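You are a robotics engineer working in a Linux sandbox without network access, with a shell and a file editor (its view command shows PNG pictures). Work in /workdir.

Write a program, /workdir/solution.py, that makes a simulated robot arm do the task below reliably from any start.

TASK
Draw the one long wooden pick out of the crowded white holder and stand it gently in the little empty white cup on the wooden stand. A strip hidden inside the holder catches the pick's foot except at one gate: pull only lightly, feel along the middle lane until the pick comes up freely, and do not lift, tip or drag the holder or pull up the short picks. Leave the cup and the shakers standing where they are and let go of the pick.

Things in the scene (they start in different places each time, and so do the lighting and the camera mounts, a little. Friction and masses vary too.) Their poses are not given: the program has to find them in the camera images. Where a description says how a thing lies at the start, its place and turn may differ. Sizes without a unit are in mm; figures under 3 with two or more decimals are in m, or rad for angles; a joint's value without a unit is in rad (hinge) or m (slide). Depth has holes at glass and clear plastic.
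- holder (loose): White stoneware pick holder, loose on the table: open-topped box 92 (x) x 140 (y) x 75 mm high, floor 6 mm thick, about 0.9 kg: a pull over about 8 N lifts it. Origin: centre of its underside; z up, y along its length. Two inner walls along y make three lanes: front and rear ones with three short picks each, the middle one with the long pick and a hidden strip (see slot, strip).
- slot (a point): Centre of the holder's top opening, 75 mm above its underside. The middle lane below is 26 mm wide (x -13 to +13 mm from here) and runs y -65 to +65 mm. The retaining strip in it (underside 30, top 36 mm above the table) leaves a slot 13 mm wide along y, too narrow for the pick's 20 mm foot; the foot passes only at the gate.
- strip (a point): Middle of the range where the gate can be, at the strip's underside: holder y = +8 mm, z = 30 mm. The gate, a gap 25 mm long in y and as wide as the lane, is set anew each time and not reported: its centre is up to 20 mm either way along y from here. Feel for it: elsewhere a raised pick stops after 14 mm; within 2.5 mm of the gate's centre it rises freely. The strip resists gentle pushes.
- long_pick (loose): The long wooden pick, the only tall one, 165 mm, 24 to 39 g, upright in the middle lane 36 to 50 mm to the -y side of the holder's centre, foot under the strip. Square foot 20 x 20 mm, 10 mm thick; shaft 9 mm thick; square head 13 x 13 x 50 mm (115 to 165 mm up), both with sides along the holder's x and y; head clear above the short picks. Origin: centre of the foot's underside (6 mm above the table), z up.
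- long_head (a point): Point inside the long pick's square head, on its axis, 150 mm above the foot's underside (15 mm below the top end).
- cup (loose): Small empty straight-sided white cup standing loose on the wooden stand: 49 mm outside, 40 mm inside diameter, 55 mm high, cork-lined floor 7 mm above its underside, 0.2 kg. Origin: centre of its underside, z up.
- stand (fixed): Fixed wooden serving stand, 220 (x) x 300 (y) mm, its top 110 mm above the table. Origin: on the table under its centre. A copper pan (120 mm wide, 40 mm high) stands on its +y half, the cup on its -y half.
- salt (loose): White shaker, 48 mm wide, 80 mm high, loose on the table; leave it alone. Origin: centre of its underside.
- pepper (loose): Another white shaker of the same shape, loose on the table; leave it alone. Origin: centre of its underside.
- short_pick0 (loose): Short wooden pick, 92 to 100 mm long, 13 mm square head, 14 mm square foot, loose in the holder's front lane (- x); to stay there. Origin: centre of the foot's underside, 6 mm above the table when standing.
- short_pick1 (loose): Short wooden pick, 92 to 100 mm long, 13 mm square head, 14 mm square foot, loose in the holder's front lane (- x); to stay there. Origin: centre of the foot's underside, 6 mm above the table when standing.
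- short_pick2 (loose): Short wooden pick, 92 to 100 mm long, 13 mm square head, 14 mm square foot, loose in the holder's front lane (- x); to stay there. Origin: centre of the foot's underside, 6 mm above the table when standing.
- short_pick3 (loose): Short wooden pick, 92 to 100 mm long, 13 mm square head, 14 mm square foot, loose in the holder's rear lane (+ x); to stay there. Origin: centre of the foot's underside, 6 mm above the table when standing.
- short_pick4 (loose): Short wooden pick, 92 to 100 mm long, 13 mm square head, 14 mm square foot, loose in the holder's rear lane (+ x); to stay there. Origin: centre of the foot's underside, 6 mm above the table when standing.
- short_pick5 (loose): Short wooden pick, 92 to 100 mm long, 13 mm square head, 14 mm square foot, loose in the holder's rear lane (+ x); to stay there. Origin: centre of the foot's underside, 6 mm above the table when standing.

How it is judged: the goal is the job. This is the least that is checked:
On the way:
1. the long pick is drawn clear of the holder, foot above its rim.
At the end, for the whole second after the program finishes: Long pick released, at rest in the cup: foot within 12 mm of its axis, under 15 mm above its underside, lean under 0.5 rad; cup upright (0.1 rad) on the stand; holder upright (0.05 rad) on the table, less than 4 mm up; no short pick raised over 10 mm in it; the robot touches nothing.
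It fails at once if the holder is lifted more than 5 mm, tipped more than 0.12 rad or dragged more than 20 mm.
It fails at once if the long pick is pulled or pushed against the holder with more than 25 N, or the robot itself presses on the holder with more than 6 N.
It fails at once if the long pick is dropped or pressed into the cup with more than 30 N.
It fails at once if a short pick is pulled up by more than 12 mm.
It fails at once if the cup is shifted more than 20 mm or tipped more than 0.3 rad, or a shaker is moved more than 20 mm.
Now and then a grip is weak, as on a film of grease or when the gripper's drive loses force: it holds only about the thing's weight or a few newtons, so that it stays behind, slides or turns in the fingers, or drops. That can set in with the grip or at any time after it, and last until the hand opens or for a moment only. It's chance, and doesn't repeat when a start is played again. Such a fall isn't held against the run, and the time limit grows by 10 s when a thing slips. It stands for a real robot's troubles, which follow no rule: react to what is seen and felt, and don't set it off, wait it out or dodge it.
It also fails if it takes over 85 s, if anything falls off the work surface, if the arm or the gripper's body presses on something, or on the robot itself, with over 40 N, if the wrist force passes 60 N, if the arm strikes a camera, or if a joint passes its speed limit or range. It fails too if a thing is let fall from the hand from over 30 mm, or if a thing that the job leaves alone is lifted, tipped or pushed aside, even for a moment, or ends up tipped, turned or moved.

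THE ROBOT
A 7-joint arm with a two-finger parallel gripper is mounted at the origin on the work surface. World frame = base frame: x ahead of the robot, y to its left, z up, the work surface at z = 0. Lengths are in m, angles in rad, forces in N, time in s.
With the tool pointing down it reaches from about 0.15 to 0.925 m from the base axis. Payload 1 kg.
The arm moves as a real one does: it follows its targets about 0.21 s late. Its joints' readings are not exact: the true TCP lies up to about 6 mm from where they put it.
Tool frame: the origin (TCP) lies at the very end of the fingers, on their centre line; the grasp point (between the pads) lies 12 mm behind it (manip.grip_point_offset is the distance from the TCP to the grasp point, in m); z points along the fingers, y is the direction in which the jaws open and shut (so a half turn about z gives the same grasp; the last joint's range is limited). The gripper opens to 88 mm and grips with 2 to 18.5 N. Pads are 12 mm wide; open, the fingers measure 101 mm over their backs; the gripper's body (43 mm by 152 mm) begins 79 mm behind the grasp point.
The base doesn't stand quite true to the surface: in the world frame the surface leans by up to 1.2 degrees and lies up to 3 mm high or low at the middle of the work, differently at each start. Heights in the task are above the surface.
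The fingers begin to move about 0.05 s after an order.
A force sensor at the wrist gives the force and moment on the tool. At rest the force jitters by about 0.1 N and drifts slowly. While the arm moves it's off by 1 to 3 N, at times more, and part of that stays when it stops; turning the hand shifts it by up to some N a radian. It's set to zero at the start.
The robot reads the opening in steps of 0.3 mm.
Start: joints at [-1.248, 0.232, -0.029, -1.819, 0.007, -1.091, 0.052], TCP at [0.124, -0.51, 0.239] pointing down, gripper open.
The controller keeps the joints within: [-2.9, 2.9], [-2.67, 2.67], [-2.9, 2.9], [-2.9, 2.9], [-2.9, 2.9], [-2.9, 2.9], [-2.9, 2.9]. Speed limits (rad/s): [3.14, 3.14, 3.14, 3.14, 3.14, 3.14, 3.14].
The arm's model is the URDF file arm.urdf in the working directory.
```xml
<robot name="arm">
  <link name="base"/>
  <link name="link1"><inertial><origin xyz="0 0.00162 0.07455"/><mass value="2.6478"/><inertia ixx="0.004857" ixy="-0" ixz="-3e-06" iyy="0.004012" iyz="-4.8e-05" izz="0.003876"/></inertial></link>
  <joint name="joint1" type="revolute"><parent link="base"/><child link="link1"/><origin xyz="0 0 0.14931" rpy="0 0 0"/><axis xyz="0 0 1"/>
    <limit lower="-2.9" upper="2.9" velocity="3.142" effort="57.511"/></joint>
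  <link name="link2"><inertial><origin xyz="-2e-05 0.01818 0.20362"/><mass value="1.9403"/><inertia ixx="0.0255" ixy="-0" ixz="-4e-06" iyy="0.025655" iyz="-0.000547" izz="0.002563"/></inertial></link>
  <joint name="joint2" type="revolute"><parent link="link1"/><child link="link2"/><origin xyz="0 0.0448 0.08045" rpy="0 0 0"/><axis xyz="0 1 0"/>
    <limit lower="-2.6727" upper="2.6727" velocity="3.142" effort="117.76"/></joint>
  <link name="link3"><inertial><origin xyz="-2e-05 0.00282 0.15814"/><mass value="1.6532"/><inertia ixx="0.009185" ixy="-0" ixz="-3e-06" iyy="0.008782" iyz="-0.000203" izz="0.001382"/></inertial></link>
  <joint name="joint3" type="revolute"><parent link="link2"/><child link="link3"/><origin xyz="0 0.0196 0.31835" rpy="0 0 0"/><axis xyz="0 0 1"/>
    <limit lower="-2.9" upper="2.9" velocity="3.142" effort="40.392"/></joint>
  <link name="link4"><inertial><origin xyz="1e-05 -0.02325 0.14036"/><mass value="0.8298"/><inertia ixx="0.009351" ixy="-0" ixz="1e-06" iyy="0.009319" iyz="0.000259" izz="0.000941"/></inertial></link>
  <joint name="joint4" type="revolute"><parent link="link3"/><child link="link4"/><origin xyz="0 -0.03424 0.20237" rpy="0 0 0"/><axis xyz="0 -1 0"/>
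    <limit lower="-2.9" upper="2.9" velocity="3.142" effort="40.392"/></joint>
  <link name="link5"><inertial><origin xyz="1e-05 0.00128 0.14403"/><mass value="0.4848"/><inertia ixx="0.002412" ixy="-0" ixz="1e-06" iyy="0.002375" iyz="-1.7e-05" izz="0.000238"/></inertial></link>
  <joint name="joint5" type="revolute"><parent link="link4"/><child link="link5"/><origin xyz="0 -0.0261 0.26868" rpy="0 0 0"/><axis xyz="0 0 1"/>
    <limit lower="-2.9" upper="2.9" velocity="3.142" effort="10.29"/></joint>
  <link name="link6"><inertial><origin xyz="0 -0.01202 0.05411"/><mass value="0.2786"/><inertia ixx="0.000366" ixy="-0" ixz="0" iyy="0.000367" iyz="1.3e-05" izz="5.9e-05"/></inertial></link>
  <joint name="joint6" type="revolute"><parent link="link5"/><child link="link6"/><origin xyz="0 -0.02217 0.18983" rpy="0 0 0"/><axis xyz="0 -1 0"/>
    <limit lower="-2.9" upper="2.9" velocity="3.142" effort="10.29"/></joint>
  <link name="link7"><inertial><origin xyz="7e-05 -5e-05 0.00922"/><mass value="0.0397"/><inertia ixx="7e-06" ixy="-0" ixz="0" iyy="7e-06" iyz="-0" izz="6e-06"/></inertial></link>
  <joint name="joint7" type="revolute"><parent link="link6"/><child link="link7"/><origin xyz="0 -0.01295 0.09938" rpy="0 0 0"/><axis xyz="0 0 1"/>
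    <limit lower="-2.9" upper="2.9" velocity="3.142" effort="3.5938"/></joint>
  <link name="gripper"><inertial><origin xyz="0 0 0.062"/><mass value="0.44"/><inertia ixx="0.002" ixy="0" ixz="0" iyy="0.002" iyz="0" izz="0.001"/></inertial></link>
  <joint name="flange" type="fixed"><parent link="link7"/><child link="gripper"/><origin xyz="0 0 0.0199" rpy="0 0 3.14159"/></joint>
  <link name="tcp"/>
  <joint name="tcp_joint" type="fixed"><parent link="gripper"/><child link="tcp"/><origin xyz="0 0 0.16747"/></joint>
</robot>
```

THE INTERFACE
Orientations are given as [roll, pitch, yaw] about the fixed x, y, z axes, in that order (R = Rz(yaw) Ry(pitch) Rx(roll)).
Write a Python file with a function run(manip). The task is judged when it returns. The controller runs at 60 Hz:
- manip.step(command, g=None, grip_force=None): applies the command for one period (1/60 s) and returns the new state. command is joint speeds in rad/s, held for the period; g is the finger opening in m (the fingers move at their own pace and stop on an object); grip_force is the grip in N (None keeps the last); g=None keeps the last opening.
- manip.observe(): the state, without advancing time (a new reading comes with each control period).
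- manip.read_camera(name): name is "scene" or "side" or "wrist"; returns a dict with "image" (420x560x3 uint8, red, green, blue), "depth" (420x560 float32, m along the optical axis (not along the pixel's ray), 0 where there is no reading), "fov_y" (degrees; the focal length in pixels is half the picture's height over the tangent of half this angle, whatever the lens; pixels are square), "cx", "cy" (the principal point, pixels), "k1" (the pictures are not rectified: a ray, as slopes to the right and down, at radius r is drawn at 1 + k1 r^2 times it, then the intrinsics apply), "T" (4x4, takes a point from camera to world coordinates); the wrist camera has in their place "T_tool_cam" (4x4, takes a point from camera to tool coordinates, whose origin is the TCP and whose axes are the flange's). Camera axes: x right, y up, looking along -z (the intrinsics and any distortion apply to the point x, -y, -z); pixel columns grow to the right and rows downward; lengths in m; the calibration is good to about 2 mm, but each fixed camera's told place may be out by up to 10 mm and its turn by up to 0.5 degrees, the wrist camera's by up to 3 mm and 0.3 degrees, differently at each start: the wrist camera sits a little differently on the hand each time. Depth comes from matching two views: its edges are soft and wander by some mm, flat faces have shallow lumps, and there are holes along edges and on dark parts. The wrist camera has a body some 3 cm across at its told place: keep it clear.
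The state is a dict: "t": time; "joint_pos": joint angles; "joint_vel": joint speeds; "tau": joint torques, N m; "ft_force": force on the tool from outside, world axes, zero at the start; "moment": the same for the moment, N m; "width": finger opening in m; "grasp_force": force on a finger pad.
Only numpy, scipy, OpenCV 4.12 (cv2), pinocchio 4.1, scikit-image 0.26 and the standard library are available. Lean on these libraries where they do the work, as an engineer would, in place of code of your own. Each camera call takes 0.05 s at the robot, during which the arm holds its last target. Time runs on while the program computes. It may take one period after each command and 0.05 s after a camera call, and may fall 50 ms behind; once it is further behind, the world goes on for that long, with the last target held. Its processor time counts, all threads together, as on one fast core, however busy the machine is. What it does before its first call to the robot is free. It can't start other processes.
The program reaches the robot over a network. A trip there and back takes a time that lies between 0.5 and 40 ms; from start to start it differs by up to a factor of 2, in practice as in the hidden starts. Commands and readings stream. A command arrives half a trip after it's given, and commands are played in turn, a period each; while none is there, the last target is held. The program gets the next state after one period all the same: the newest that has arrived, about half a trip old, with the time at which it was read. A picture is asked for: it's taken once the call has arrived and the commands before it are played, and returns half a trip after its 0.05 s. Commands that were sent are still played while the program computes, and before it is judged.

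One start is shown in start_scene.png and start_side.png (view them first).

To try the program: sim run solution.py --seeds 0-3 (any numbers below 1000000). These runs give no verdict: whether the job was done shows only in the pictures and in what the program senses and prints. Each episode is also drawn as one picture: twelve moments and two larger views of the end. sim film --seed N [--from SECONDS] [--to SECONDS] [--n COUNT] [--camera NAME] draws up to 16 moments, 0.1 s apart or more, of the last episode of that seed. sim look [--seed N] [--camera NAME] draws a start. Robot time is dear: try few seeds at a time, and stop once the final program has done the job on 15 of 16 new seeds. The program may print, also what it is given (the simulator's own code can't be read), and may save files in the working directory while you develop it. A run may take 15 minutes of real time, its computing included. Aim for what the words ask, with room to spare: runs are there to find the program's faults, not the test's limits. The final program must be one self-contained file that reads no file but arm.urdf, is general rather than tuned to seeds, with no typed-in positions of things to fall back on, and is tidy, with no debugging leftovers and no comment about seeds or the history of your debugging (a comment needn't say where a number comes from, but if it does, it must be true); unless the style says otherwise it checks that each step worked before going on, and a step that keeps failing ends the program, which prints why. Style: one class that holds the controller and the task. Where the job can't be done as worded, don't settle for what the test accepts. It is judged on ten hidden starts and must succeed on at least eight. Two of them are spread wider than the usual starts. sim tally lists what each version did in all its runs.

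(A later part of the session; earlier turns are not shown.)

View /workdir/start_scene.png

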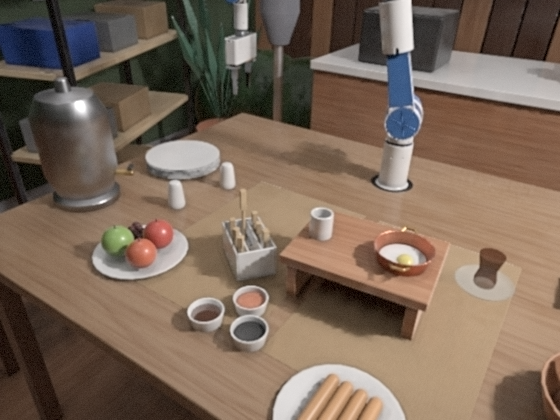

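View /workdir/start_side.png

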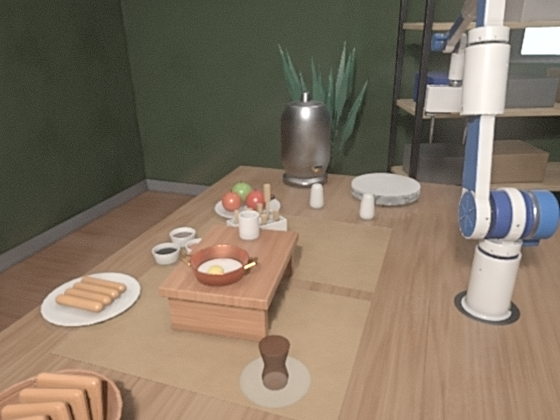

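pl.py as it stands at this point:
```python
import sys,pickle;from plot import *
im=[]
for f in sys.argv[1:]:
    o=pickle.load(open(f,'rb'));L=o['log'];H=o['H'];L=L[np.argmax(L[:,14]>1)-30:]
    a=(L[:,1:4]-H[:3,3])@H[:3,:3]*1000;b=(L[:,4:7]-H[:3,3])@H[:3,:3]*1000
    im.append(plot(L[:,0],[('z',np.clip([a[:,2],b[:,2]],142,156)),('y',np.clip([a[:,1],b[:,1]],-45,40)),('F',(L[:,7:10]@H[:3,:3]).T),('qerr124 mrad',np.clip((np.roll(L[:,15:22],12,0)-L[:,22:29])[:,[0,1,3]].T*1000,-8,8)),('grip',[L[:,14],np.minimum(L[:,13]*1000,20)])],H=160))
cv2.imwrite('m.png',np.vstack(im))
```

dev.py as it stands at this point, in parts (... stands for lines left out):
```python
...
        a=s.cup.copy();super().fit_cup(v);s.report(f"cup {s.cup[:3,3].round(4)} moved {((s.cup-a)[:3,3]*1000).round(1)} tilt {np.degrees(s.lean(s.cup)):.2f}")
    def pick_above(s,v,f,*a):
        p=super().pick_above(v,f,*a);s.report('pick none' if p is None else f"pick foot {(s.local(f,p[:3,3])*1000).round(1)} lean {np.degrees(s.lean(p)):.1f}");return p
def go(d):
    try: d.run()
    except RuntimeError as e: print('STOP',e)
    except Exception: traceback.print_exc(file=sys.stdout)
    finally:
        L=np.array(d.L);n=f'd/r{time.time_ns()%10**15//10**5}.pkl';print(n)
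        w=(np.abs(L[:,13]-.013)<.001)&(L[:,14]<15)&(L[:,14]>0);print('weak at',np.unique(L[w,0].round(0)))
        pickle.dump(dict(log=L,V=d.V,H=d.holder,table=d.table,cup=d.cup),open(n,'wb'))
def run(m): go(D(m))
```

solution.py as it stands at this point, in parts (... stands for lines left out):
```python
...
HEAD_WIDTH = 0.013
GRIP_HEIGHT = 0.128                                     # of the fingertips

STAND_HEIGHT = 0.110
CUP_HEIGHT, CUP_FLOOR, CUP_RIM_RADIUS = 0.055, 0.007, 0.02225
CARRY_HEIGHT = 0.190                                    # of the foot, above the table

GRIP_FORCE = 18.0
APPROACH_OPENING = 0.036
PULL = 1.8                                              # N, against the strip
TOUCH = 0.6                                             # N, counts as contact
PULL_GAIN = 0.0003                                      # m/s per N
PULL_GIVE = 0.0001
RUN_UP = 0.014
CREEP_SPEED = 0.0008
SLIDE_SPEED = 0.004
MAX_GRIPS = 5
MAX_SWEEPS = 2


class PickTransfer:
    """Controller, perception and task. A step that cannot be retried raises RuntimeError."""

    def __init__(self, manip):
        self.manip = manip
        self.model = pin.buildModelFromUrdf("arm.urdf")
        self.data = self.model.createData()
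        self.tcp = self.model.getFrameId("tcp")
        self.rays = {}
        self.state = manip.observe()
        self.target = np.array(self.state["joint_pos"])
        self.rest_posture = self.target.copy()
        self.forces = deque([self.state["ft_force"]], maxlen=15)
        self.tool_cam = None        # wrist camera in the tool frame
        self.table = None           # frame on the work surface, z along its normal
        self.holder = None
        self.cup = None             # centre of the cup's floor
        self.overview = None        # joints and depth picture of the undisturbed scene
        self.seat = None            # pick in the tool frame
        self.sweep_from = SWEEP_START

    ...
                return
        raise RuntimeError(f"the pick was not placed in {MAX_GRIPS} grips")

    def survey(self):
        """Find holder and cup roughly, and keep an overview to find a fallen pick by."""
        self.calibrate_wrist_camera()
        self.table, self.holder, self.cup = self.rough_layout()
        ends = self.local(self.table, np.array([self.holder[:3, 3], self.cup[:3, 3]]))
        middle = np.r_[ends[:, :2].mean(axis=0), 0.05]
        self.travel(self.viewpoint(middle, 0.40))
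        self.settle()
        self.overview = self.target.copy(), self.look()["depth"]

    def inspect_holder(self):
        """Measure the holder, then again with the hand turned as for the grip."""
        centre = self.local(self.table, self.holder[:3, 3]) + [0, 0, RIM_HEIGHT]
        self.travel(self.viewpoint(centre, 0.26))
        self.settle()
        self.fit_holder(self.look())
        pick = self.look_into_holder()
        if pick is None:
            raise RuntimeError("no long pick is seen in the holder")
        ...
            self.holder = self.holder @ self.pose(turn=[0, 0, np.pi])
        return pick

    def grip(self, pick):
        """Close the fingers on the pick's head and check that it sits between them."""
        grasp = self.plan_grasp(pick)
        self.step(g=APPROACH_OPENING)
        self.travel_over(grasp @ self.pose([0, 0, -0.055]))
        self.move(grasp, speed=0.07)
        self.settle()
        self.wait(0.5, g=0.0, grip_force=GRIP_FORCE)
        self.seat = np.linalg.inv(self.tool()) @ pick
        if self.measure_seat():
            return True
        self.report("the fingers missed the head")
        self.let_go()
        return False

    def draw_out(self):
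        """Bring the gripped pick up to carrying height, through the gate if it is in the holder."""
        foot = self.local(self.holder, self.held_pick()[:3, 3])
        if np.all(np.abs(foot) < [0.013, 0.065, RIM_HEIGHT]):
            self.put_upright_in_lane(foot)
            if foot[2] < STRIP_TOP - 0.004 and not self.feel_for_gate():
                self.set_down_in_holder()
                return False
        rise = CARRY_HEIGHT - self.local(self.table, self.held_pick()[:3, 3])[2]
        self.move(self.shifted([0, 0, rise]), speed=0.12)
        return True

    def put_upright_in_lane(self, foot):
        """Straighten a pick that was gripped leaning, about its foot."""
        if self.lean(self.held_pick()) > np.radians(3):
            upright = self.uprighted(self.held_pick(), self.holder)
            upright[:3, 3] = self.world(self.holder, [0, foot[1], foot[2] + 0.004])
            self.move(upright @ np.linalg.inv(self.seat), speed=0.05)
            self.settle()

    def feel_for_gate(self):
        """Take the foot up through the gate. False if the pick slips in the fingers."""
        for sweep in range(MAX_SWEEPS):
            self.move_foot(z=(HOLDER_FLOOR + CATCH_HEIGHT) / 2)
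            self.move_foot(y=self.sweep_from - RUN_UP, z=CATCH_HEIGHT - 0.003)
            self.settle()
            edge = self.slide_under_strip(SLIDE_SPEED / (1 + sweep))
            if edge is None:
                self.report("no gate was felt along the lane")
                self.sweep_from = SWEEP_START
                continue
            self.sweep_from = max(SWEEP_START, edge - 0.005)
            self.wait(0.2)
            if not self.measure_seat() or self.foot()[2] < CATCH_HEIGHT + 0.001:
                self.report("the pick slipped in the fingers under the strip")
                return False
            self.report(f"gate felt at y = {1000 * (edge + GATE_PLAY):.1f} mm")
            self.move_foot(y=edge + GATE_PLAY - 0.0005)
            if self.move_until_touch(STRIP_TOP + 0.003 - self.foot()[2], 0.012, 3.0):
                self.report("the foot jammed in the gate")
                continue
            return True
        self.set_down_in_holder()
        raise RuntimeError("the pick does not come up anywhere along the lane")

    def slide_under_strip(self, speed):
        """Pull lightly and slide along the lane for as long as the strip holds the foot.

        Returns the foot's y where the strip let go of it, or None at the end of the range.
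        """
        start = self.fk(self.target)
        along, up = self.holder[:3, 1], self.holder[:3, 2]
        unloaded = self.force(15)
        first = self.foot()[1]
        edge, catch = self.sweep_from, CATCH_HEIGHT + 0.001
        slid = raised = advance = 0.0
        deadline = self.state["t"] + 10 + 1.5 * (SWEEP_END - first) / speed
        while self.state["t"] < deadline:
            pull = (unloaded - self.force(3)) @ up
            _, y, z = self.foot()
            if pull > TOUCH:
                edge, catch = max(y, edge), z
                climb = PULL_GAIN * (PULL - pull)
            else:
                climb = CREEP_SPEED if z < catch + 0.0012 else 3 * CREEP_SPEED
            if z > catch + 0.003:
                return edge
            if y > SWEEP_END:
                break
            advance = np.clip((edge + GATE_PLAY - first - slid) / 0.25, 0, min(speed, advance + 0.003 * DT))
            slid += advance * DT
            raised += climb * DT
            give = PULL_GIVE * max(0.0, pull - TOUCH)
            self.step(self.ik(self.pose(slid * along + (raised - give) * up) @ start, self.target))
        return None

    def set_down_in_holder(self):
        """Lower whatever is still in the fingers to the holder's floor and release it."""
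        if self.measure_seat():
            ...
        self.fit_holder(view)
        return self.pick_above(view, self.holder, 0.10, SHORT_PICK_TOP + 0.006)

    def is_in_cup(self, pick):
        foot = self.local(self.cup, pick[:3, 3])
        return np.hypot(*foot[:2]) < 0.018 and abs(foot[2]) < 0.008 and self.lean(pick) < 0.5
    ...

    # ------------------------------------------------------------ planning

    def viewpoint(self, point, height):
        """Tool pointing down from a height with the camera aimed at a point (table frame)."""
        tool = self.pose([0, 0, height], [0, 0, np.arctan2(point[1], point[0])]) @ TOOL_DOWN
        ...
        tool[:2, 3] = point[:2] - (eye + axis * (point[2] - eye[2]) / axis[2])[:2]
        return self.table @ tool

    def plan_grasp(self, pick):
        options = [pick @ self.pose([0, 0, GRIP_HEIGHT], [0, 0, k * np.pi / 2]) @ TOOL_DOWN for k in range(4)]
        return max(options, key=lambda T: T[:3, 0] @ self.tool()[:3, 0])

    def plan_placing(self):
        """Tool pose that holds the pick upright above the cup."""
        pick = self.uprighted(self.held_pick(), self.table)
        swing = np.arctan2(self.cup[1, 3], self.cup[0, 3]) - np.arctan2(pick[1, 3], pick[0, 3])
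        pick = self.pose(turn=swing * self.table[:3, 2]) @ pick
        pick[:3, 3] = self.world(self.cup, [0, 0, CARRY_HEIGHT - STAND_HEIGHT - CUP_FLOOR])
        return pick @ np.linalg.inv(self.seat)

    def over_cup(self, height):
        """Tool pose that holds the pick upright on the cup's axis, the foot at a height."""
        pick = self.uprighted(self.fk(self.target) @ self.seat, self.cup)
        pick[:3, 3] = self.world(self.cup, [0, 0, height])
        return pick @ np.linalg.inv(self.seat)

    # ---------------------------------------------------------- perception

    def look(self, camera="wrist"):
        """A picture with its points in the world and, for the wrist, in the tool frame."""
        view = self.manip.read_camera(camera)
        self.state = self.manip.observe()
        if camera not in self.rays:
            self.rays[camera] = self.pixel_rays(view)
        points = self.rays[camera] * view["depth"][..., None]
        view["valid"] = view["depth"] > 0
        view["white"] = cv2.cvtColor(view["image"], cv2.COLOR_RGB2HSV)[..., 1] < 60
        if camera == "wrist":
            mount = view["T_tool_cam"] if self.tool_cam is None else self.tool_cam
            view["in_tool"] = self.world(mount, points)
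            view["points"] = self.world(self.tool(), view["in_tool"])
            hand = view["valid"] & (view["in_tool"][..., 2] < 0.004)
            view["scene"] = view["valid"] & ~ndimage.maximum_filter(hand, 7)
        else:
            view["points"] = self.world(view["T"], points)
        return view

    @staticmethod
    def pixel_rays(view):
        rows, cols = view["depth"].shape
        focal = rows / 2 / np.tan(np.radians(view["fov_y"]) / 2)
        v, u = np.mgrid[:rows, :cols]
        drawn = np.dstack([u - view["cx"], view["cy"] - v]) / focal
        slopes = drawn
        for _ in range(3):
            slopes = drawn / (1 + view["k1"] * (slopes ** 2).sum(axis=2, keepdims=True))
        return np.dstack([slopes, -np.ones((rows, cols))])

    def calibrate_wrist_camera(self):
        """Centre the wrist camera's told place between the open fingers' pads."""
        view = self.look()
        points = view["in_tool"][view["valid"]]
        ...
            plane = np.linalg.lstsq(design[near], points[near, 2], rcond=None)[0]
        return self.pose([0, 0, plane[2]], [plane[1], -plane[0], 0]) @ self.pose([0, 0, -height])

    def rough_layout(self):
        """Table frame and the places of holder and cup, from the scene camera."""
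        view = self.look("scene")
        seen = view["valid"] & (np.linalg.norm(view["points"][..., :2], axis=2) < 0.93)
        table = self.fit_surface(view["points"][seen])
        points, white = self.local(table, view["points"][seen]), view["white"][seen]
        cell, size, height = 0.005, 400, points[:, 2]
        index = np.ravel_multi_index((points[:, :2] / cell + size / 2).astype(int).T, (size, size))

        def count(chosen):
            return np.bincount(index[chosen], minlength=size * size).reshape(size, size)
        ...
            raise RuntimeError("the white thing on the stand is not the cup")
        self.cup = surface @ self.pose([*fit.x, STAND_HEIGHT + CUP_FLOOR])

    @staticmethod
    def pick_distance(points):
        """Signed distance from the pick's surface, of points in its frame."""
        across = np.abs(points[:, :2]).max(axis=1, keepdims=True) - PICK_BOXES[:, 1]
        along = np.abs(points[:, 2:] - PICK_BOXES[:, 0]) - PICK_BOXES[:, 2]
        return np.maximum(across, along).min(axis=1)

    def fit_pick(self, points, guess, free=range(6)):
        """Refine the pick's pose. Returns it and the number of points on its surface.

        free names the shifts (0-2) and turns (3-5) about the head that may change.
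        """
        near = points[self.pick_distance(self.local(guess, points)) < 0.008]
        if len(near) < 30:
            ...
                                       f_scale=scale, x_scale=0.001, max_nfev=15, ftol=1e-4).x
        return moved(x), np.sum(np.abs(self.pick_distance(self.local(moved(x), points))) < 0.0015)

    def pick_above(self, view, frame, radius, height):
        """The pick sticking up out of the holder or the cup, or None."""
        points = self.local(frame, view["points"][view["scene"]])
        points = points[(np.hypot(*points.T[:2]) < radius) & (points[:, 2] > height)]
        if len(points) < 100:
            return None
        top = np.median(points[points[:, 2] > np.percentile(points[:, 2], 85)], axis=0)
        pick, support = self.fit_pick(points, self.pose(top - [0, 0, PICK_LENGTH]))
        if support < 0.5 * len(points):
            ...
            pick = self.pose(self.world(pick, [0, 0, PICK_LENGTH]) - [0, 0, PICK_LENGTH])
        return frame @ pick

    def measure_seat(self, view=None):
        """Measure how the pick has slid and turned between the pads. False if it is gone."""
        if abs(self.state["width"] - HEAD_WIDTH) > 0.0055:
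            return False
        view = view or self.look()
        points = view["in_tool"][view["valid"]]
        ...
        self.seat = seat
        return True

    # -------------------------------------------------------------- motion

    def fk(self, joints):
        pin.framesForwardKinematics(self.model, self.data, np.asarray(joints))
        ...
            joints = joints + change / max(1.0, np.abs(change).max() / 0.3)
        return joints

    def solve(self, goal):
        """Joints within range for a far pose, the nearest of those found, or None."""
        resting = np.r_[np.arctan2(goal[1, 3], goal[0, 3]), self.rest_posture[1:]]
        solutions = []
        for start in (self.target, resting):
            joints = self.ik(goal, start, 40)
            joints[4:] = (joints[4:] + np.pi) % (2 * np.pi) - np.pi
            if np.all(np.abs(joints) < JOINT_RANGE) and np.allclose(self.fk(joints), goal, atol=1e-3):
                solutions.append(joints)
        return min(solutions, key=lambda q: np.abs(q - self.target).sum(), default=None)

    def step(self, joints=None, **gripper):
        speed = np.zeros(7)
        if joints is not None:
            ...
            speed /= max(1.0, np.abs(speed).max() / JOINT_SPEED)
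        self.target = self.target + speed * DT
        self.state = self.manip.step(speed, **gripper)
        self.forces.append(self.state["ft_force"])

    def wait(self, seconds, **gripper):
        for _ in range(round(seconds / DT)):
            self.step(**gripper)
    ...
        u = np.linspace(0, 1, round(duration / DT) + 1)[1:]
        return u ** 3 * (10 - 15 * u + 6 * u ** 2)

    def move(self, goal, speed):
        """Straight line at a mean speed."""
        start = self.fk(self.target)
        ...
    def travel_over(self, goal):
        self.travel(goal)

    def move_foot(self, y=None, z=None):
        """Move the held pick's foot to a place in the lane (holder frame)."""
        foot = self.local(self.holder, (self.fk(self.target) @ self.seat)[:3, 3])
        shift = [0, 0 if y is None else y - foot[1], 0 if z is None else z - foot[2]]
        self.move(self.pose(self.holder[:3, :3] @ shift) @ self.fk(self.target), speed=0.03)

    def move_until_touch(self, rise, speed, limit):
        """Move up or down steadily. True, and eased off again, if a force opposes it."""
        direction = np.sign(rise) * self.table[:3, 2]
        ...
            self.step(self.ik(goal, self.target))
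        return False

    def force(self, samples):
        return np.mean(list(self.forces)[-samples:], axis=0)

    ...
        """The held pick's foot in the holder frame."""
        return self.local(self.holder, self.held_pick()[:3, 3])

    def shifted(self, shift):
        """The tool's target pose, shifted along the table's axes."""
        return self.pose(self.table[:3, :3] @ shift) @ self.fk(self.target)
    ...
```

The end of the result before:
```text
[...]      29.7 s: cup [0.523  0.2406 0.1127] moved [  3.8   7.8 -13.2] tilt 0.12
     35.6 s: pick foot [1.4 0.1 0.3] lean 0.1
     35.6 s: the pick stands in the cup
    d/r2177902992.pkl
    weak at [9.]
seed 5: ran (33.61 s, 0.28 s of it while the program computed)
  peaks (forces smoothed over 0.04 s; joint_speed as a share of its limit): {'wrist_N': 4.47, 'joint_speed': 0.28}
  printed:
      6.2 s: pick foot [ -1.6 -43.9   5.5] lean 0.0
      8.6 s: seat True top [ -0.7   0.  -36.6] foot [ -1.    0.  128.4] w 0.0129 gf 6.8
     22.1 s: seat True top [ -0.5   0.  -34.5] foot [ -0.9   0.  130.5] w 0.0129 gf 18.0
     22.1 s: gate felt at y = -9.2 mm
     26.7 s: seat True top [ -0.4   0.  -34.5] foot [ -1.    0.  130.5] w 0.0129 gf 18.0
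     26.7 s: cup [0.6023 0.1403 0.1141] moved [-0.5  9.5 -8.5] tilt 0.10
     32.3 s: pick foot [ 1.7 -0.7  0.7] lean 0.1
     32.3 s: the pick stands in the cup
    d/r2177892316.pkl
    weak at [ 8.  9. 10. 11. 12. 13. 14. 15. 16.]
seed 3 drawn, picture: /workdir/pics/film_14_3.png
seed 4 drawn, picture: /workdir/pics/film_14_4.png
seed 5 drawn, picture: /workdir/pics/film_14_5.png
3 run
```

```bash
cd /workdir; sed -i 's/H=160/H=130/' pl.py; python pl.py d/r2177833041.pkl d/r2177902992.pkl d/r2177892316.pkl
```

View /workdir/m.png

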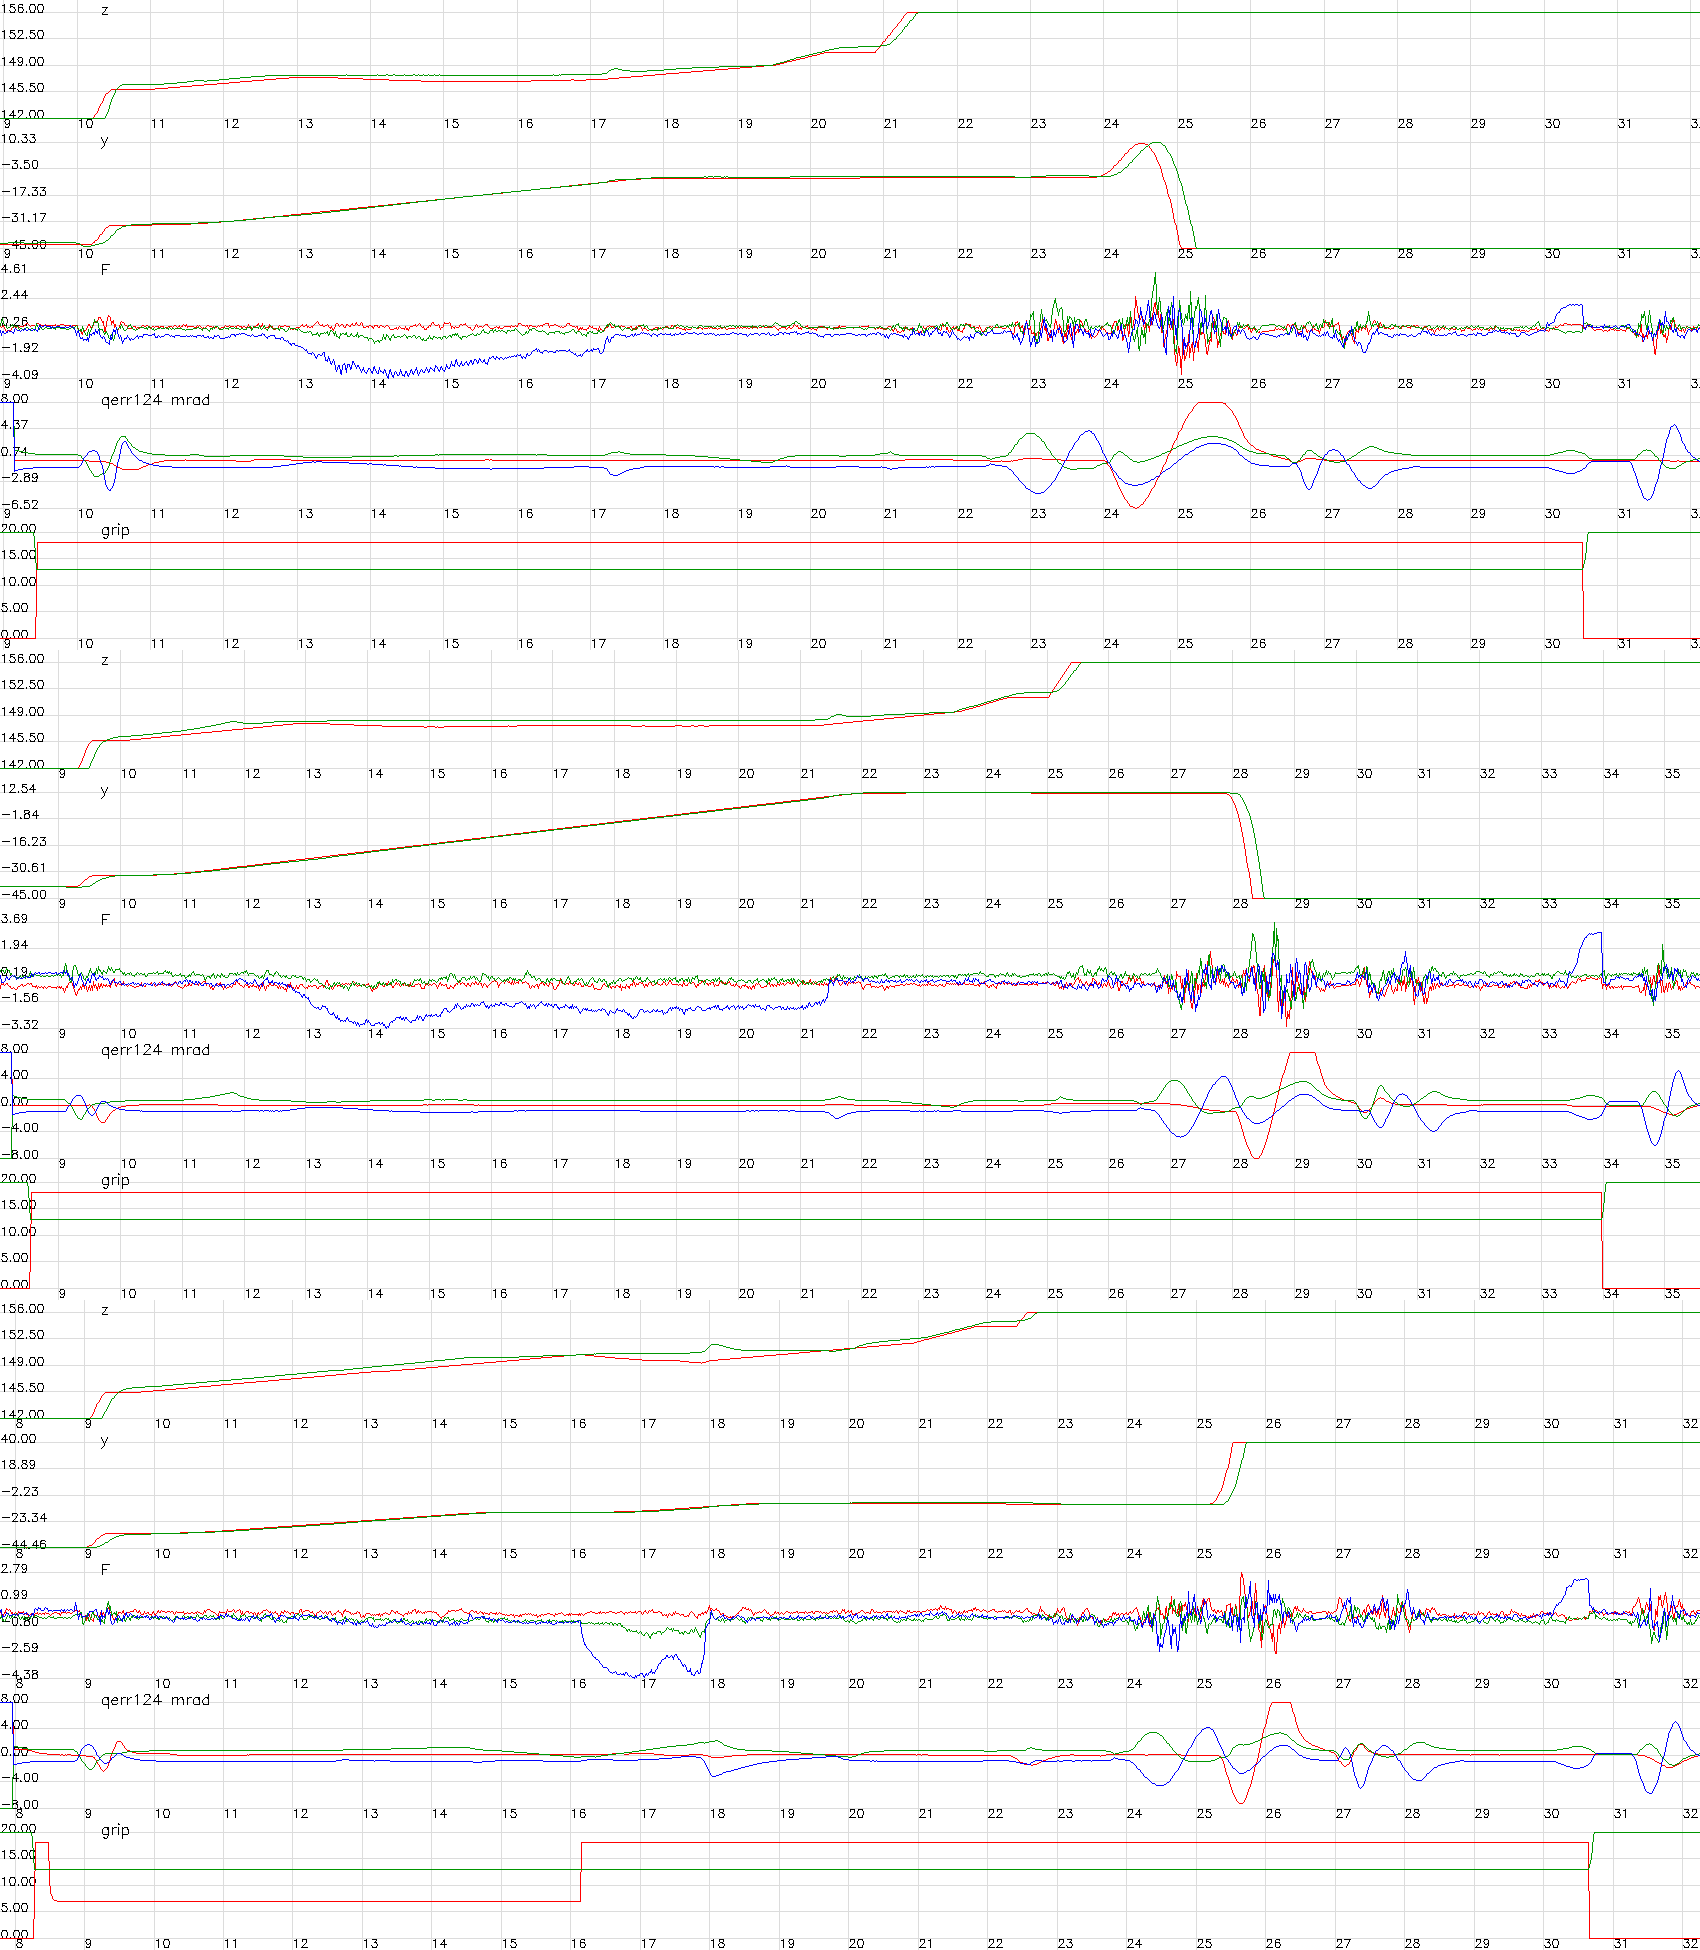

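```bash
cd /workdir; cat > edit.py <<'E'
import re
s=open('solution.py').read()
def sub(start,end,new):
    global s
    a=s.index(start);b=s.index(end,a);s=s[:a]+new+s[b:]
def rep(a,b):
    global s
    assert a in s,a
    s=s.replace(a,b)

sub("STAND_HEIGHT = 0.110","class PickTransfer",'''STAND_HEIGHT = 0.110
CUP_HEIGHT, CUP_FLOOR, CUP_RIM_RADIUS = 0.055, 0.007, 0.02225
CARRY_HEIGHT = 0.205                                    # of the foot; clears the cup even after a slide
CLEAR_HEIGHT = 0.28                                     # of the empty hand, over the table's things
MAP_CELL, MAP_SIZE = 0.004, 500                         # top-down maps, centred on the base

# Room for the fingers, the gripper's body, the camera and the wrist: box corners in the tool frame
HAND_BOXES = np.array([[[-0.009, -0.030, -0.090], [0.009, 0.030, -0.009]],
                       [[-0.028, -0.085, -0.180], [0.028, 0.085, -0.080]],
                       [[0.020, -0.045, -0.180], [0.100, 0.020, -0.120]],
                       [[-0.060, -0.060, -0.380], [0.060, 0.060, -0.170]]])
GRIP_FORCE = 18.0
APPROACH_OPENING = 0.036

PULL = 1.6                                              # N, kept against the strip
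TOUCH = 0.6                                             # N, counts as contact
PULL_GAIN = 0.0003                                      # m/s per N of error
PULL_GIVE = 0.0002                                      # m per N, damps the pull
CREEP_SPEED = 0.0008
SLIDE_SPEED, SLIDE_ACCELERATION = 0.004, 0.003
RUN_UP = 0.014                                          # lets the joints break free before contact
MAX_GRIPS = 5
MAX_SWEEPS = 2


''')
rep("        self.overview = None        # joints and depth picture of the undisturbed scene\n",
    "        self.relief = None          # height map of the undisturbed scene\n        self.nearby = None          # points around the pick when it was last found\n")
sub("    def survey(self):","    def inspect_holder",'''    def survey(self):
        """Find holder and cup roughly, and map the way between them to find a fallen pick by."""
        self.calibrate_wrist_camera()
        self.table, self.holder, self.cup = self.rough_layout()
        view = self.look_at((self.holder[:3, 3] + self.cup[:3, 3]) / 2, 0.40)
        points, cells = self.map_points(view)
        relief = np.zeros(MAP_SIZE ** 2)
        np.maximum.at(relief, cells, points[:, 2])
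        self.relief = ndimage.maximum_filter(relief.reshape(MAP_SIZE, MAP_SIZE), 3).ravel()

''')
sub("        centre = self.local(self.table, self.holder[:3, 3]) + [0, 0, RIM_HEIGHT]","        pick = self.look_into_holder()",
'''        self.fit_holder(self.look_at(self.world(self.holder, [0, 0, RIM_HEIGHT]), 0.26))
''')
sub("    def grip(self, pick):","    def slide_under_strip",'''    def grip(self, pick):
        """Close the fingers on the pick's head and check that it sits between them."""
        grasp = self.plan_grasp(pick)
        ready = grasp @ self.pose([0, 0, -0.055])
        self.step(g=APPROACH_OPENING)
        if self.is_in_holder(pick) and self.lean(pick) < np.radians(10):
            self.travel(ready)
            self.move(grasp, speed=0.07)
            self.settle()
        else:
            self.travel(self.raised(ready, CLEAR_HEIGHT))
            self.move(ready, speed=0.15)
            self.move(grasp @ self.pose([0, 0, -0.007]), speed=0.07)
            self.settle()
            self.move_until_touch(0.007 * grasp[:3, 2], 0.006, 1.5)
        self.wait(0.5, g=0.0, grip_force=GRIP_FORCE)
        self.seat = np.linalg.inv(self.tool()) @ pick
        if self.measure_seat():
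            return True
        self.report("the fingers missed the head")
        self.let_go()
        return False

    def draw_out(self):
        """Bring the gripped pick up to carrying height, through the gate if it is in the holder."""
        if self.is_in_holder(self.held_pick()):
            self.straighten_in_lane()
            if self.foot()[2] < CATCH_HEIGHT + 0.002 and not self.feel_for_gate():
                self.set_down_in_holder()
                return False
        pick = self.held_pick()
        rise = CARRY_HEIGHT + 0.04 * np.sin(self.lean(pick)) - self.local(self.table, pick[:3, 3])[2]
        self.move(self.pose(rise * self.table[:3, 2]) @ self.fk(self.target), speed=0.12)
        if not self.holds_something():
            self.report("the pick stayed behind")
        return self.holds_something()

    def straighten_in_lane(self):
        """Turn a pick that was gripped leaning upright about its foot, square to the lane."""
        pick = np.linalg.inv(self.holder) @ self.held_pick()
        if pick[2, 2] > np.cos(np.radians(3)):
            return
        heading = self.uprighted(pick, np.eye(4))[:2, 0]
        yaw = np.round(np.arctan2(heading[1], heading[0]) / (np.pi / 2)) * np.pi / 2
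        under_strip = pick[2, 3] < CATCH_HEIGHT
        height = (HOLDER_FLOOR + CATCH_HEIGHT) / 2 if under_strip else pick[2, 3] + 0.004
        upright = self.holder @ self.pose([0, pick[1, 3], height], [0, 0, yaw])
        self.move(upright @ np.linalg.inv(self.seat), speed=0.05, pivot=self.seat[:3, 3])
        self.settle()
        self.measure_seat()

    def feel_for_gate(self):
        """Take the foot up through the gate. False if the grip fails on the way."""
        for sweep in range(MAX_SWEEPS):
            self.move_foot(z=(HOLDER_FLOOR + CATCH_HEIGHT) / 2)
            self.move_foot(y=self.sweep_from - RUN_UP, z=CATCH_HEIGHT - 0.003)
            self.settle()
            came_free, edge = self.slide_under_strip(SLIDE_SPEED / (1 + 0.5 * sweep))
            self.sweep_from = max(SWEEP_START, edge - 0.005)
            self.wait(0.2)
            if self.grip_is_weak():
                self.report("the grip has lost its force")
                return False
            if not self.measure_seat() or (came_free and self.foot()[2] < CATCH_HEIGHT + 0.001):
                self.report("the pick slipped in the fingers")
                return False
            if not came_free:
                self.report("no gate was felt along the lane")
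                self.sweep_from = SWEEP_START
                continue
            self.report(f"gate felt at y = {1000 * (edge + GATE_PLAY):.1f} mm")
            self.move_foot(y=edge + GATE_PLAY)
            if not self.move_until_touch((STRIP_TOP + 0.002 - self.foot()[2]) * self.holder[:3, 2], 0.010, 2.5):
                return True
            self.report("the foot caught in the gate")
        self.set_down_in_holder()
        raise RuntimeError("the pick does not come up anywhere along the lane")

''')
rep('''        Returns the foot's y where the strip let go of it, or None at the end of the range.
''','''        The hand never gets further than the gate's play beyond the last contact, so it
        stops in the middle of the gate and rises there. Returns whether the hand came up
        freely, and the foot's y at the last contact.
''')
rep('''        while self.state["t"] < deadline:
''','''        while self.state["t"] < deadline and not self.grip_is_weak():
''')
rep("                return edge\n","                return True, edge\n")
rep("advance + 0.003 * DT))","advance + SLIDE_ACCELERATION * DT))")
rep("            advance = np.clip((edge + GATE_PLAY - first - slid) / 0.25, 0,","            room = edge + GATE_PLAY - first - slid\n            advance = np.clip(room / 0.25, 0,")
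sub("        return None\n\n    def set_down_in_holder","    def is_in_cup",'''        return False, edge

    def set_down_in_holder(self):
        """Lower whatever is still in the fingers to the holder's floor and release it."""
        if self.measure_seat():
            self.lower_onto(self.foot()[2] - HOLDER_FLOOR)
        self.let_go()

    def stand_in_cup(self):
        """Carry the pick to the cup, lower it onto the floor, release it and check."""
        self.travel(self.plan_placing())
        self.settle()
        view = self.look()
        if not self.measure_seat(view):
            self.report("the pick fell on the way to the cup")
            return False
        self.fit_cup(view)
        self.move(self.over_cup(CARRY_HEIGHT - STAND_HEIGHT - CUP_FLOOR), speed=0.08)
        for height in (CUP_HEIGHT + 0.005, 0.015):
            self.move(self.over_cup(height), speed=0.05)
            self.settle()
            if not self.measure_seat():
                self.report("the pick fell at the cup")
                self.let_go()
                return False
        self.lower_onto(self.local(self.cup, self.held_pick()[:3, 3])[2])
        if self.holds_something() and self.local(self.cup, self.held_pick()[:3, 3])[2] > 0.02:
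            raise RuntimeError("the pick does not go down into the cup")
        self.let_go()
        pick = self.pick_above(self.look(), self.cup, CUP_HEIGHT + 0.015)
        return pick is not None and self.is_in_cup(pick)

    def lower_onto(self, gap):
        """Lower the foot through a gap, slowly at the end, until the floor is felt."""
        down = -self.table[:3, 2]
        if gap > 0.004 and self.move_until_touch((gap - 0.003) * down, 0.012, 2.0):
            return
        self.move_until_touch(0.008 * down, 0.003, 0.8)

    def let_go(self):
        self.wait(0.5, g=APPROACH_OPENING)
        self.move(self.fk(self.target) @ self.pose([0, 0, -0.07]), speed=0.10)
        self.settle()

    def find_pick(self):
        """Look for the pick after a failed step: in the holder if the hand is there, then around."""
        self.step(g=APPROACH_OPENING)
        if np.hypot(*self.local(self.holder, self.tool()[:3, 3])[:2]) < 0.10:
            pick = self.look_into_holder()
            if pick is not None:
                return pick
        self.move(self.raised(self.fk(self.target), CLEAR_HEIGHT), speed=0.15)
        for share in (0.5, 0.0, 1.0):
            rough = self.stray_pick(self.look_at((1 - share) * self.holder[:3, 3] + share * self.cup[:3, 3], 0.40))
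            if rough is None:
                continue
            middle = self.world(rough, [0, 0, PICK_LENGTH / 2])
            height = self.local(self.table, middle)[2]
            pick = self.stray_pick(self.look_at(middle, max(0.22, height + 0.14)))
            if pick is not None:
                return pick
        raise RuntimeError("the pick is lost from sight")

    def look_into_holder(self):
        """From straight above, refresh the holder's pose and find the long pick in it."""
        faces_outward = self.holder[:2, 0] @ self.holder[:2, 3] > 0
        height = max(0.22, min(0.25, self.local(self.holder, self.tool()[:3, 3])[2]))
        self.travel(self.holder @ self.pose([0, 0, height], [0, 0, 0 if faces_outward else np.pi]) @ TOOL_DOWN)
        self.settle()
        view = self.look()
        self.fit_holder(view)
        return self.pick_above(view, self.holder, SHORT_PICK_TOP + 0.006)

    def is_in_holder(self, pick):
        return np.all(np.abs(self.local(self.holder, pick[:3, 3])) < [0.015, 0.065, RIM_HEIGHT - 0.01])

''')
sub("    def viewpoint(self","    def over_cup",'''    def plan_grasp(self, pick):
        """The least slanted grip on the head that is in reach and clear of other things.

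        A pick that leans or lies is gripped at an angle, so that the hand shares the slant
        between picking it up and standing it upright.
        """
        others = self.nearby[self.pick_distance(self.local(pick, self.nearby)) > 0.008]
        options = []
        for face in np.arange(4) * np.pi / 2:
            for angle in np.radians([0, 15, 30, 45, 60]):
                grasp = pick @ self.pose([0, 0, GRIP_HEIGHT], [0, 0, face]) @ TOOL_DOWN @ self.pose(turn=[0, -angle, 0])
                slant = np.arccos(np.clip(-grasp[:3, 2] @ self.table[:3, 2], -1, 1))
                turn = np.linalg.norm(pin.log3(grasp[:3, :3] @ self.tool()[:3, :3].T))
                if slant < np.radians(62):
                    options.append((max(slant, angle) + 0.05 * turn, grasp))
        for _, grasp in sorted(options, key=lambda option: option[0]):
            points = self.local(grasp, others)[:, None]
            inside = np.all((points > HAND_BOXES[:, 0]) & (points < HAND_BOXES[:, 1]), axis=2)
            if inside.sum() < 15 and self.solve(grasp) is not None:
                return grasp
        raise RuntimeError("there is no room to grip the pick where it lies")

    def plan_placing(self):
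        """The nearest tool pose that holds the pick upright over the cup, with the cup in view."""
        options = []
        for yaw in np.radians(np.arange(0, 360, 30)):
            pick = self.cup @ self.pose([0, 0, CARRY_HEIGHT - STAND_HEIGHT - CUP_FLOOR], [0, 0, yaw])
            tool = pick @ np.linalg.inv(self.seat)
            slant = tool[:3, 2] - (tool[:3, 2] @ pick[:3, 2]) * pick[:3, 2]
            tool[:3, 3] -= 0.11 * np.linalg.norm(slant) * slant
            joints = self.solve(tool)
            if joints is not None and self.solve(self.pose([0, 0, -0.09]) @ pick @ np.linalg.inv(self.seat)) is not None:
                options.append((np.linalg.norm(joints - self.target), tool))
        if not options:
            raise RuntimeError("the cup is out of reach")
        return min(options, key=lambda option: option[0])[1]

''')
rep('''    @staticmethod
    def pixel_rays''','''    def look_at(self, point, height):
        """A wrist picture of a point, with the tool pointing down from a height above the table."""
        point = self.local(self.table, point)
        tool = self.pose([0, 0, height], [0, 0, np.arctan2(point[1], point[0])]) @ TOOL_DOWN
        eye, axis = (tool @ self.tool_cam)[:3, 3], (tool @ self.tool_cam)[:3, 2]
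        tool[:2, 3] = point[:2] - (eye + axis * (point[2] - eye[2]) / axis[2])[:2]
        self.travel(self.table @ tool)
        self.settle()
        return self.look()

    @staticmethod
    def pixel_rays''')
rep('''        cell, size, height = 0.005, 400, points[:, 2]
        index = np.ravel_multi_index((points[:, :2] / cell + size / 2).astype(int).T, (size, size))
''','''        cell, size, height = 0.005, 400, points[:, 2]
        index = self.map_cells(points, cell, size)
''')
rep('''    def rough_layout(self):''','''    @staticmethod
    def map_cells(points, cell=MAP_CELL, size=MAP_SIZE):
        return np.ravel_multi_index((points[:, :2] / cell + size / 2).astype(int).T, (size, size), mode="clip")

    def map_points(self, view):
        """A wrist picture's points in the frame of the table as it shows there, and their map cells."""
        points = view["points"][view["scene"]]
        if np.mean(np.abs(self.local(self.table, points)[:, 2]) < 0.015) > 0.15:
            self.table = self.fit_surface(points[np.abs(self.local(self.table, points)[:, 2]) < 0.025])
        points = self.local(self.table, points)
        return points, self.map_cells(points)

    def rough_layout(self):''')
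sub("    def pick_above(self","    def measure_seat",'''    def match_pick(self, points):
        """The pick's pose in a level frame, from points that are mostly on it, or None."""
        centre = points.mean(axis=0)
        axis = np.linalg.eigh(np.cov(points.T))[1][:, 2]
        top = np.median(points[points[:, 2] >= np.percentile(points[:, 2], 85)], axis=0)
        guesses = [self.pose(top - [0, 0, PICK_LENGTH])]
        for direction in (axis, -axis):
            if direction[2] > -0.6:
                lean, heading = np.arccos(direction[2]), np.arctan2(direction[1], direction[0])
                guess = self.pose(turn=[0, 0, heading]) @ self.pose(turn=[0, lean, 0])
                if lean < 0.4:
                    guess = guess @ self.pose(turn=[0, 0, -heading])
                end = np.percentile((points - centre) @ direction, 99)
                guess[:3, 3] = centre + (end - PICK_LENGTH) * direction - [0, 0, 0.004]
                guesses.append(guess)
        pick, support = max((self.fit_pick(points, guess, range(5)) for guess in guesses), key=lambda fit: fit[1])
        if support < 0.5 * len(points):
            return None
        if pick[2, 2] > np.cos(np.radians(3)):
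            return self.pose(self.world(pick, [0, 0, PICK_LENGTH]) - [0, 0, PICK_LENGTH])
        return pick

    def pick_above(self, view, frame, height):
        """The pick sticking up above a height out of the holder or the cup, or None."""
        self.note_surroundings(view)
        points = self.local(frame, view["points"][view["scene"]])
        points = points[(np.hypot(*points.T[:2]) < 0.11) & (points[:, 2] > height)]
        pick = self.match_pick(points) if len(points) > 300 else None
        return None if pick is None else frame @ pick

    def stray_pick(self, view):
        """The pick among the things that stand higher than in the survey, or None."""
        self.note_surroundings(view)
        points, cells = self.map_points(view)
        new = points[:, 2] > self.relief[cells] + 0.005
        points, cells = points[new], cells[new]
        occupied = np.bincount(cells, minlength=MAP_SIZE ** 2).reshape(MAP_SIZE, MAP_SIZE) > 2
        labels = ndimage.label(ndimage.maximum_filter(occupied, 4))[0].ravel()[cells]
        sizes = np.bincount(labels, minlength=2)
        for label in 1 + np.argsort(-sizes[1:])[:5]:
            blob = points[labels == label]
            if len(blob) < 150:
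                break
            _, width, length = np.sqrt(12 * np.linalg.eigvalsh(np.cov(blob.T)).clip(0))
            pick = self.match_pick(blob) if width < 0.04 and 0.06 < length < 0.24 else None
            if pick is not None:
                return self.table @ pick
        return None

    def note_surroundings(self, view):
        """Keep a picture's points, without those smeared across depth edges, as obstacles."""
        smooth = ndimage.morphological_gradient(view["depth"], size=3) < 0.006
        self.nearby = view["points"][view["scene"] & smooth][::3]

''')
rep("    def fit_pick(self, points, guess, free=range(6)):","    def fit_pick(self, points, guess, free):")
rep('''        if abs(self.state["width"] - HEAD_WIDTH) > 0.0055:
''','''        if not self.holds_something():
''')
rep('''    # -------------------------------------------------------------- motion
''','''    def holds_something(self):
        return abs(self.state["width"] - HEAD_WIDTH) < 0.0055

    def grip_is_weak(self):
        return max(self.grip_forces) < 0.7 * GRIP_FORCE

    # -------------------------------------------------------------- motion
''')
rep('''        self.tool_cam = None ''','''        self.grip_forces = deque([0.0], maxlen=15)
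        self.tool_cam = None ''')
rep('''        self.forces.append(self.state["ft_force"])
''','''        self.forces.append(self.state["ft_force"])
        self.grip_forces.append(self.state["grasp_force"])
''')
sub("    def solve(self","    def step(",'''    def solve(self, goal):
        """Joints for a far pose, within range and with the wrist well bent, or None."""
        resting = np.r_[np.arctan2(goal[1, 3], goal[0, 3]), self.rest_posture[1:]]
        for start in (self.target, resting):
            joints = self.ik(goal, start, 25)
            joints[4:] = (joints[4:] + np.pi) % (2 * np.pi) - np.pi
            usable = np.all(np.abs(joints) < JOINT_RANGE - 0.1) and max(joints[3], joints[5]) < -0.25
            if usable and np.allclose(self.fk(joints), goal, atol=1e-3):
                return joints
        return None

''')
sub("    def move(self, goal","    def move_foot",'''    def move(self, goal, speed, pivot=(0, 0, 0)):
        """Move a point of the tool frame along a straight line, at a mean speed."""
        start, goal = self.fk(self.target) @ self.pose(pivot), goal @ self.pose(pivot)
        shift, turn = goal[:3, 3] - start[:3, 3], pin.log3(goal[:3, :3] @ start[:3, :3].T)
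        extent = max(np.linalg.norm(shift), np.linalg.norm(turn) / 6)
        if extent < 0.0002:
            return
        for s in self.progress(max(0.35, extent / speed)):
            frame = self.pose(turn=s * turn) @ start
            frame[:3, 3] = start[:3, 3] + s * shift
            self.step(self.ik(frame @ self.pose(np.negative(pivot)), self.target))

    def travel(self, goal):
        """Move through free space, in joint space."""
        start, joints = self.target, self.solve(goal)
        if joints is None:
            raise RuntimeError("a pose is out of the arm's reach")
        distance = np.linalg.norm(goal[:3, 3] - self.fk(start)[:3, 3])
        for s in self.progress(max(0.5 + distance / 0.35, np.abs(joints - start).max())):
            self.step(start + s * (joints - start))

''')
sub("    def move_until_touch","    def force(",'''    def move_until_touch(self, shift, speed, limit):
        """Shift the tool steadily. True, and eased off again, if a force above the limit opposes it."""
        direction = shift / np.linalg.norm(shift)
        goal, unloaded = self.fk(self.target), self.force(15)
        steps = round(np.linalg.norm(shift) / speed / DT)
        for k in range(steps + 15):
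            if (unloaded - self.force(4)) @ direction > limit:
                self.move(self.pose(-0.25 * speed * direction) @ goal, speed=0.05)
                return True
            if k < steps:
                goal[:3, 3] += direction * speed * DT
            self.step(self.ik(goal, self.target))
        return False

''')
sub("    def shifted(self","    def lean(",'''    def raised(self, tool, height):
        """The pose lifted, if need be, to a height above the table."""
        rise = max(0.0, height - self.local(self.table, tool[:3, 3])[2])
        return self.pose(rise * self.table[:3, 2]) @ tool

''')
open('solution.py','w').write(s)
E
cp solution.py v1.py; python edit.py && python - <<'E'
import solution as S, numpy as np
P=S.PickTransfer
# the foot must lie toward tool +x for an angled grip
g=P.pose([0,0,.128])@S.TOOL_DOWN@P.pose(turn=[0,-.785,0]); print(np.linalg.inv(g)[:3,3])
s=open('dev.py').read()
s=s.replace("def go(d):",'''    def stray_pick(s,v):
        p=super().stray_pick(v);s.report('stray none' if p is None else f"stray foot {(s.local(s.table,p[:3,3])*1000).round(1)} axis {p[:3,2].round(2)}");return p
    def move_until_touch(s,sh,*a):
        r=super().move_until_touch(sh,*a)
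        if r: s.report(f"touch {a}")
        return r
def go(d):''').replace("&(L[:,14]>0)","&(L[:,14]>0)&(np.roll(L[:,14],5)>0)&(np.roll(L[:,14],-5)>0)")
open('dev.py','w').write(s)
E
cat > drop.py <<'E'
import sys; sys.path.insert(0,'/workdir')
from dev import *
class X(D):
    done=False
    def stand_in_cup(s):
        if s.done: return super().stand_in_cup()
        s.done=True
        goal=s.plan_placing(); q=s.solve(goal); q0=s.target; u=np.random.default_rng().uniform(.2,.7); s.report(f'drop at {u:.2f}')
        for p in s.progress(1.8):
            s.step(q0+p*(q-q0),g=.02 if p>u else 0)
        s.settle(); return False
def run(m): go(X(m))
E
sim run drop.py --seeds 6-7
```

```text
[ 0.09047362 -0.          0.0905457 ]
seed 6: ran (39.12 s, 0.89 s of it while the program computed)
  peaks (forces smoothed over 0.04 s; joint_speed as a share of its limit): {'wrist_N': 2.27, 'joint_speed': 0.29}
  printed:
      6.2 s: pick foot [ -0.6 -40.5   5.3] lean 0.0
      8.9 s: seat True top [ -1.    0.  -36.8] foot [ -1.    0.  128.2] w 0.0129 gf 18.0
     28.4 s: seat True top [ -1.    0.  -36.8] foot [ -1.7   0.  128.2] w 0.0129 gf 18.0
     28.4 s: gate felt at y = 27.3 mm
     32.0 s: drop at 0.56
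     35.9 s: stray foot [607.8   6.7   8.6] axis [ 0.94  0.34 -0.03]
     37.6 s: stray foot [607.5   5.8   8.9] axis [ 0.94  0.35 -0.03]
    STOP there is no room to grip the pick where it lies
    d/r2180969070.pkl
    weak at []
seed 7: ran (52.22 s, 1.03 s of it while the program computed)
  peaks (forces smoothed over 0.04 s; joint_speed as a share of its limit): {'wrist_N': 3.24, 'joint_speed': 0.58}
  printed:
      6.3 s: pick foot [-1.7 49.4  4.5] lean 0.0
      8.9 s: seat True top [ -0.8   0.  -35.9] foot [ -0.9   0.  129.1] w 0.0129 gf 18.0
     21.9 s: seat True top [ -0.8   0.  -35.8] foot [ -0.9   0.  129.2] w 0.0129 gf 18.0
     21.9 s: gate felt at y = 0.5 mm
     25.6 s: drop at 0.41
     29.3 s: stray foot [590.6  52.7   7.9] axis [ 0.59 -0.8  -0.02]
     31.1 s: stray foot [592.1  55.7   8.1] axis [ 0.57 -0.82 -0.02]
     38.3 s: seat True top [-26.8   0.  -25.7] foot [90.9  0.  89.9] w 0.0125 gf 18.0
     42.4 s: seat True top [-16.6   0.  -35. ] foot [ 35.    0.  121.7] w 0.0122 gf 18.0
     42.4 s: cup [0.5527 0.1748 0.1209] moved [ 5.8  4.5 -2. ] tilt 0.23
     44.7 s: seat True top [-16.5   0.  -34.8] foot [ 34.4   0.  122.2] w 0.0122 gf 18.0
     46.1 s: seat True top [-16.6   0.  -34.8] foot [ 34.3   0.  122.2] w 0.0122 gf 18.0
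     49.1 s: touch (0.003, 0.8)
     50.8 s: pick foot [-0.5  1.   0.1] lean 0.2
     50.8 s: the pick stands in the cup
    d/r2181330175.pkl
    weak at []
seed 6 drawn, picture: /workdir/pics/film_16_6.png
seed 7 drawn, picture: /workdir/pics/film_16_7.png
2 run
```

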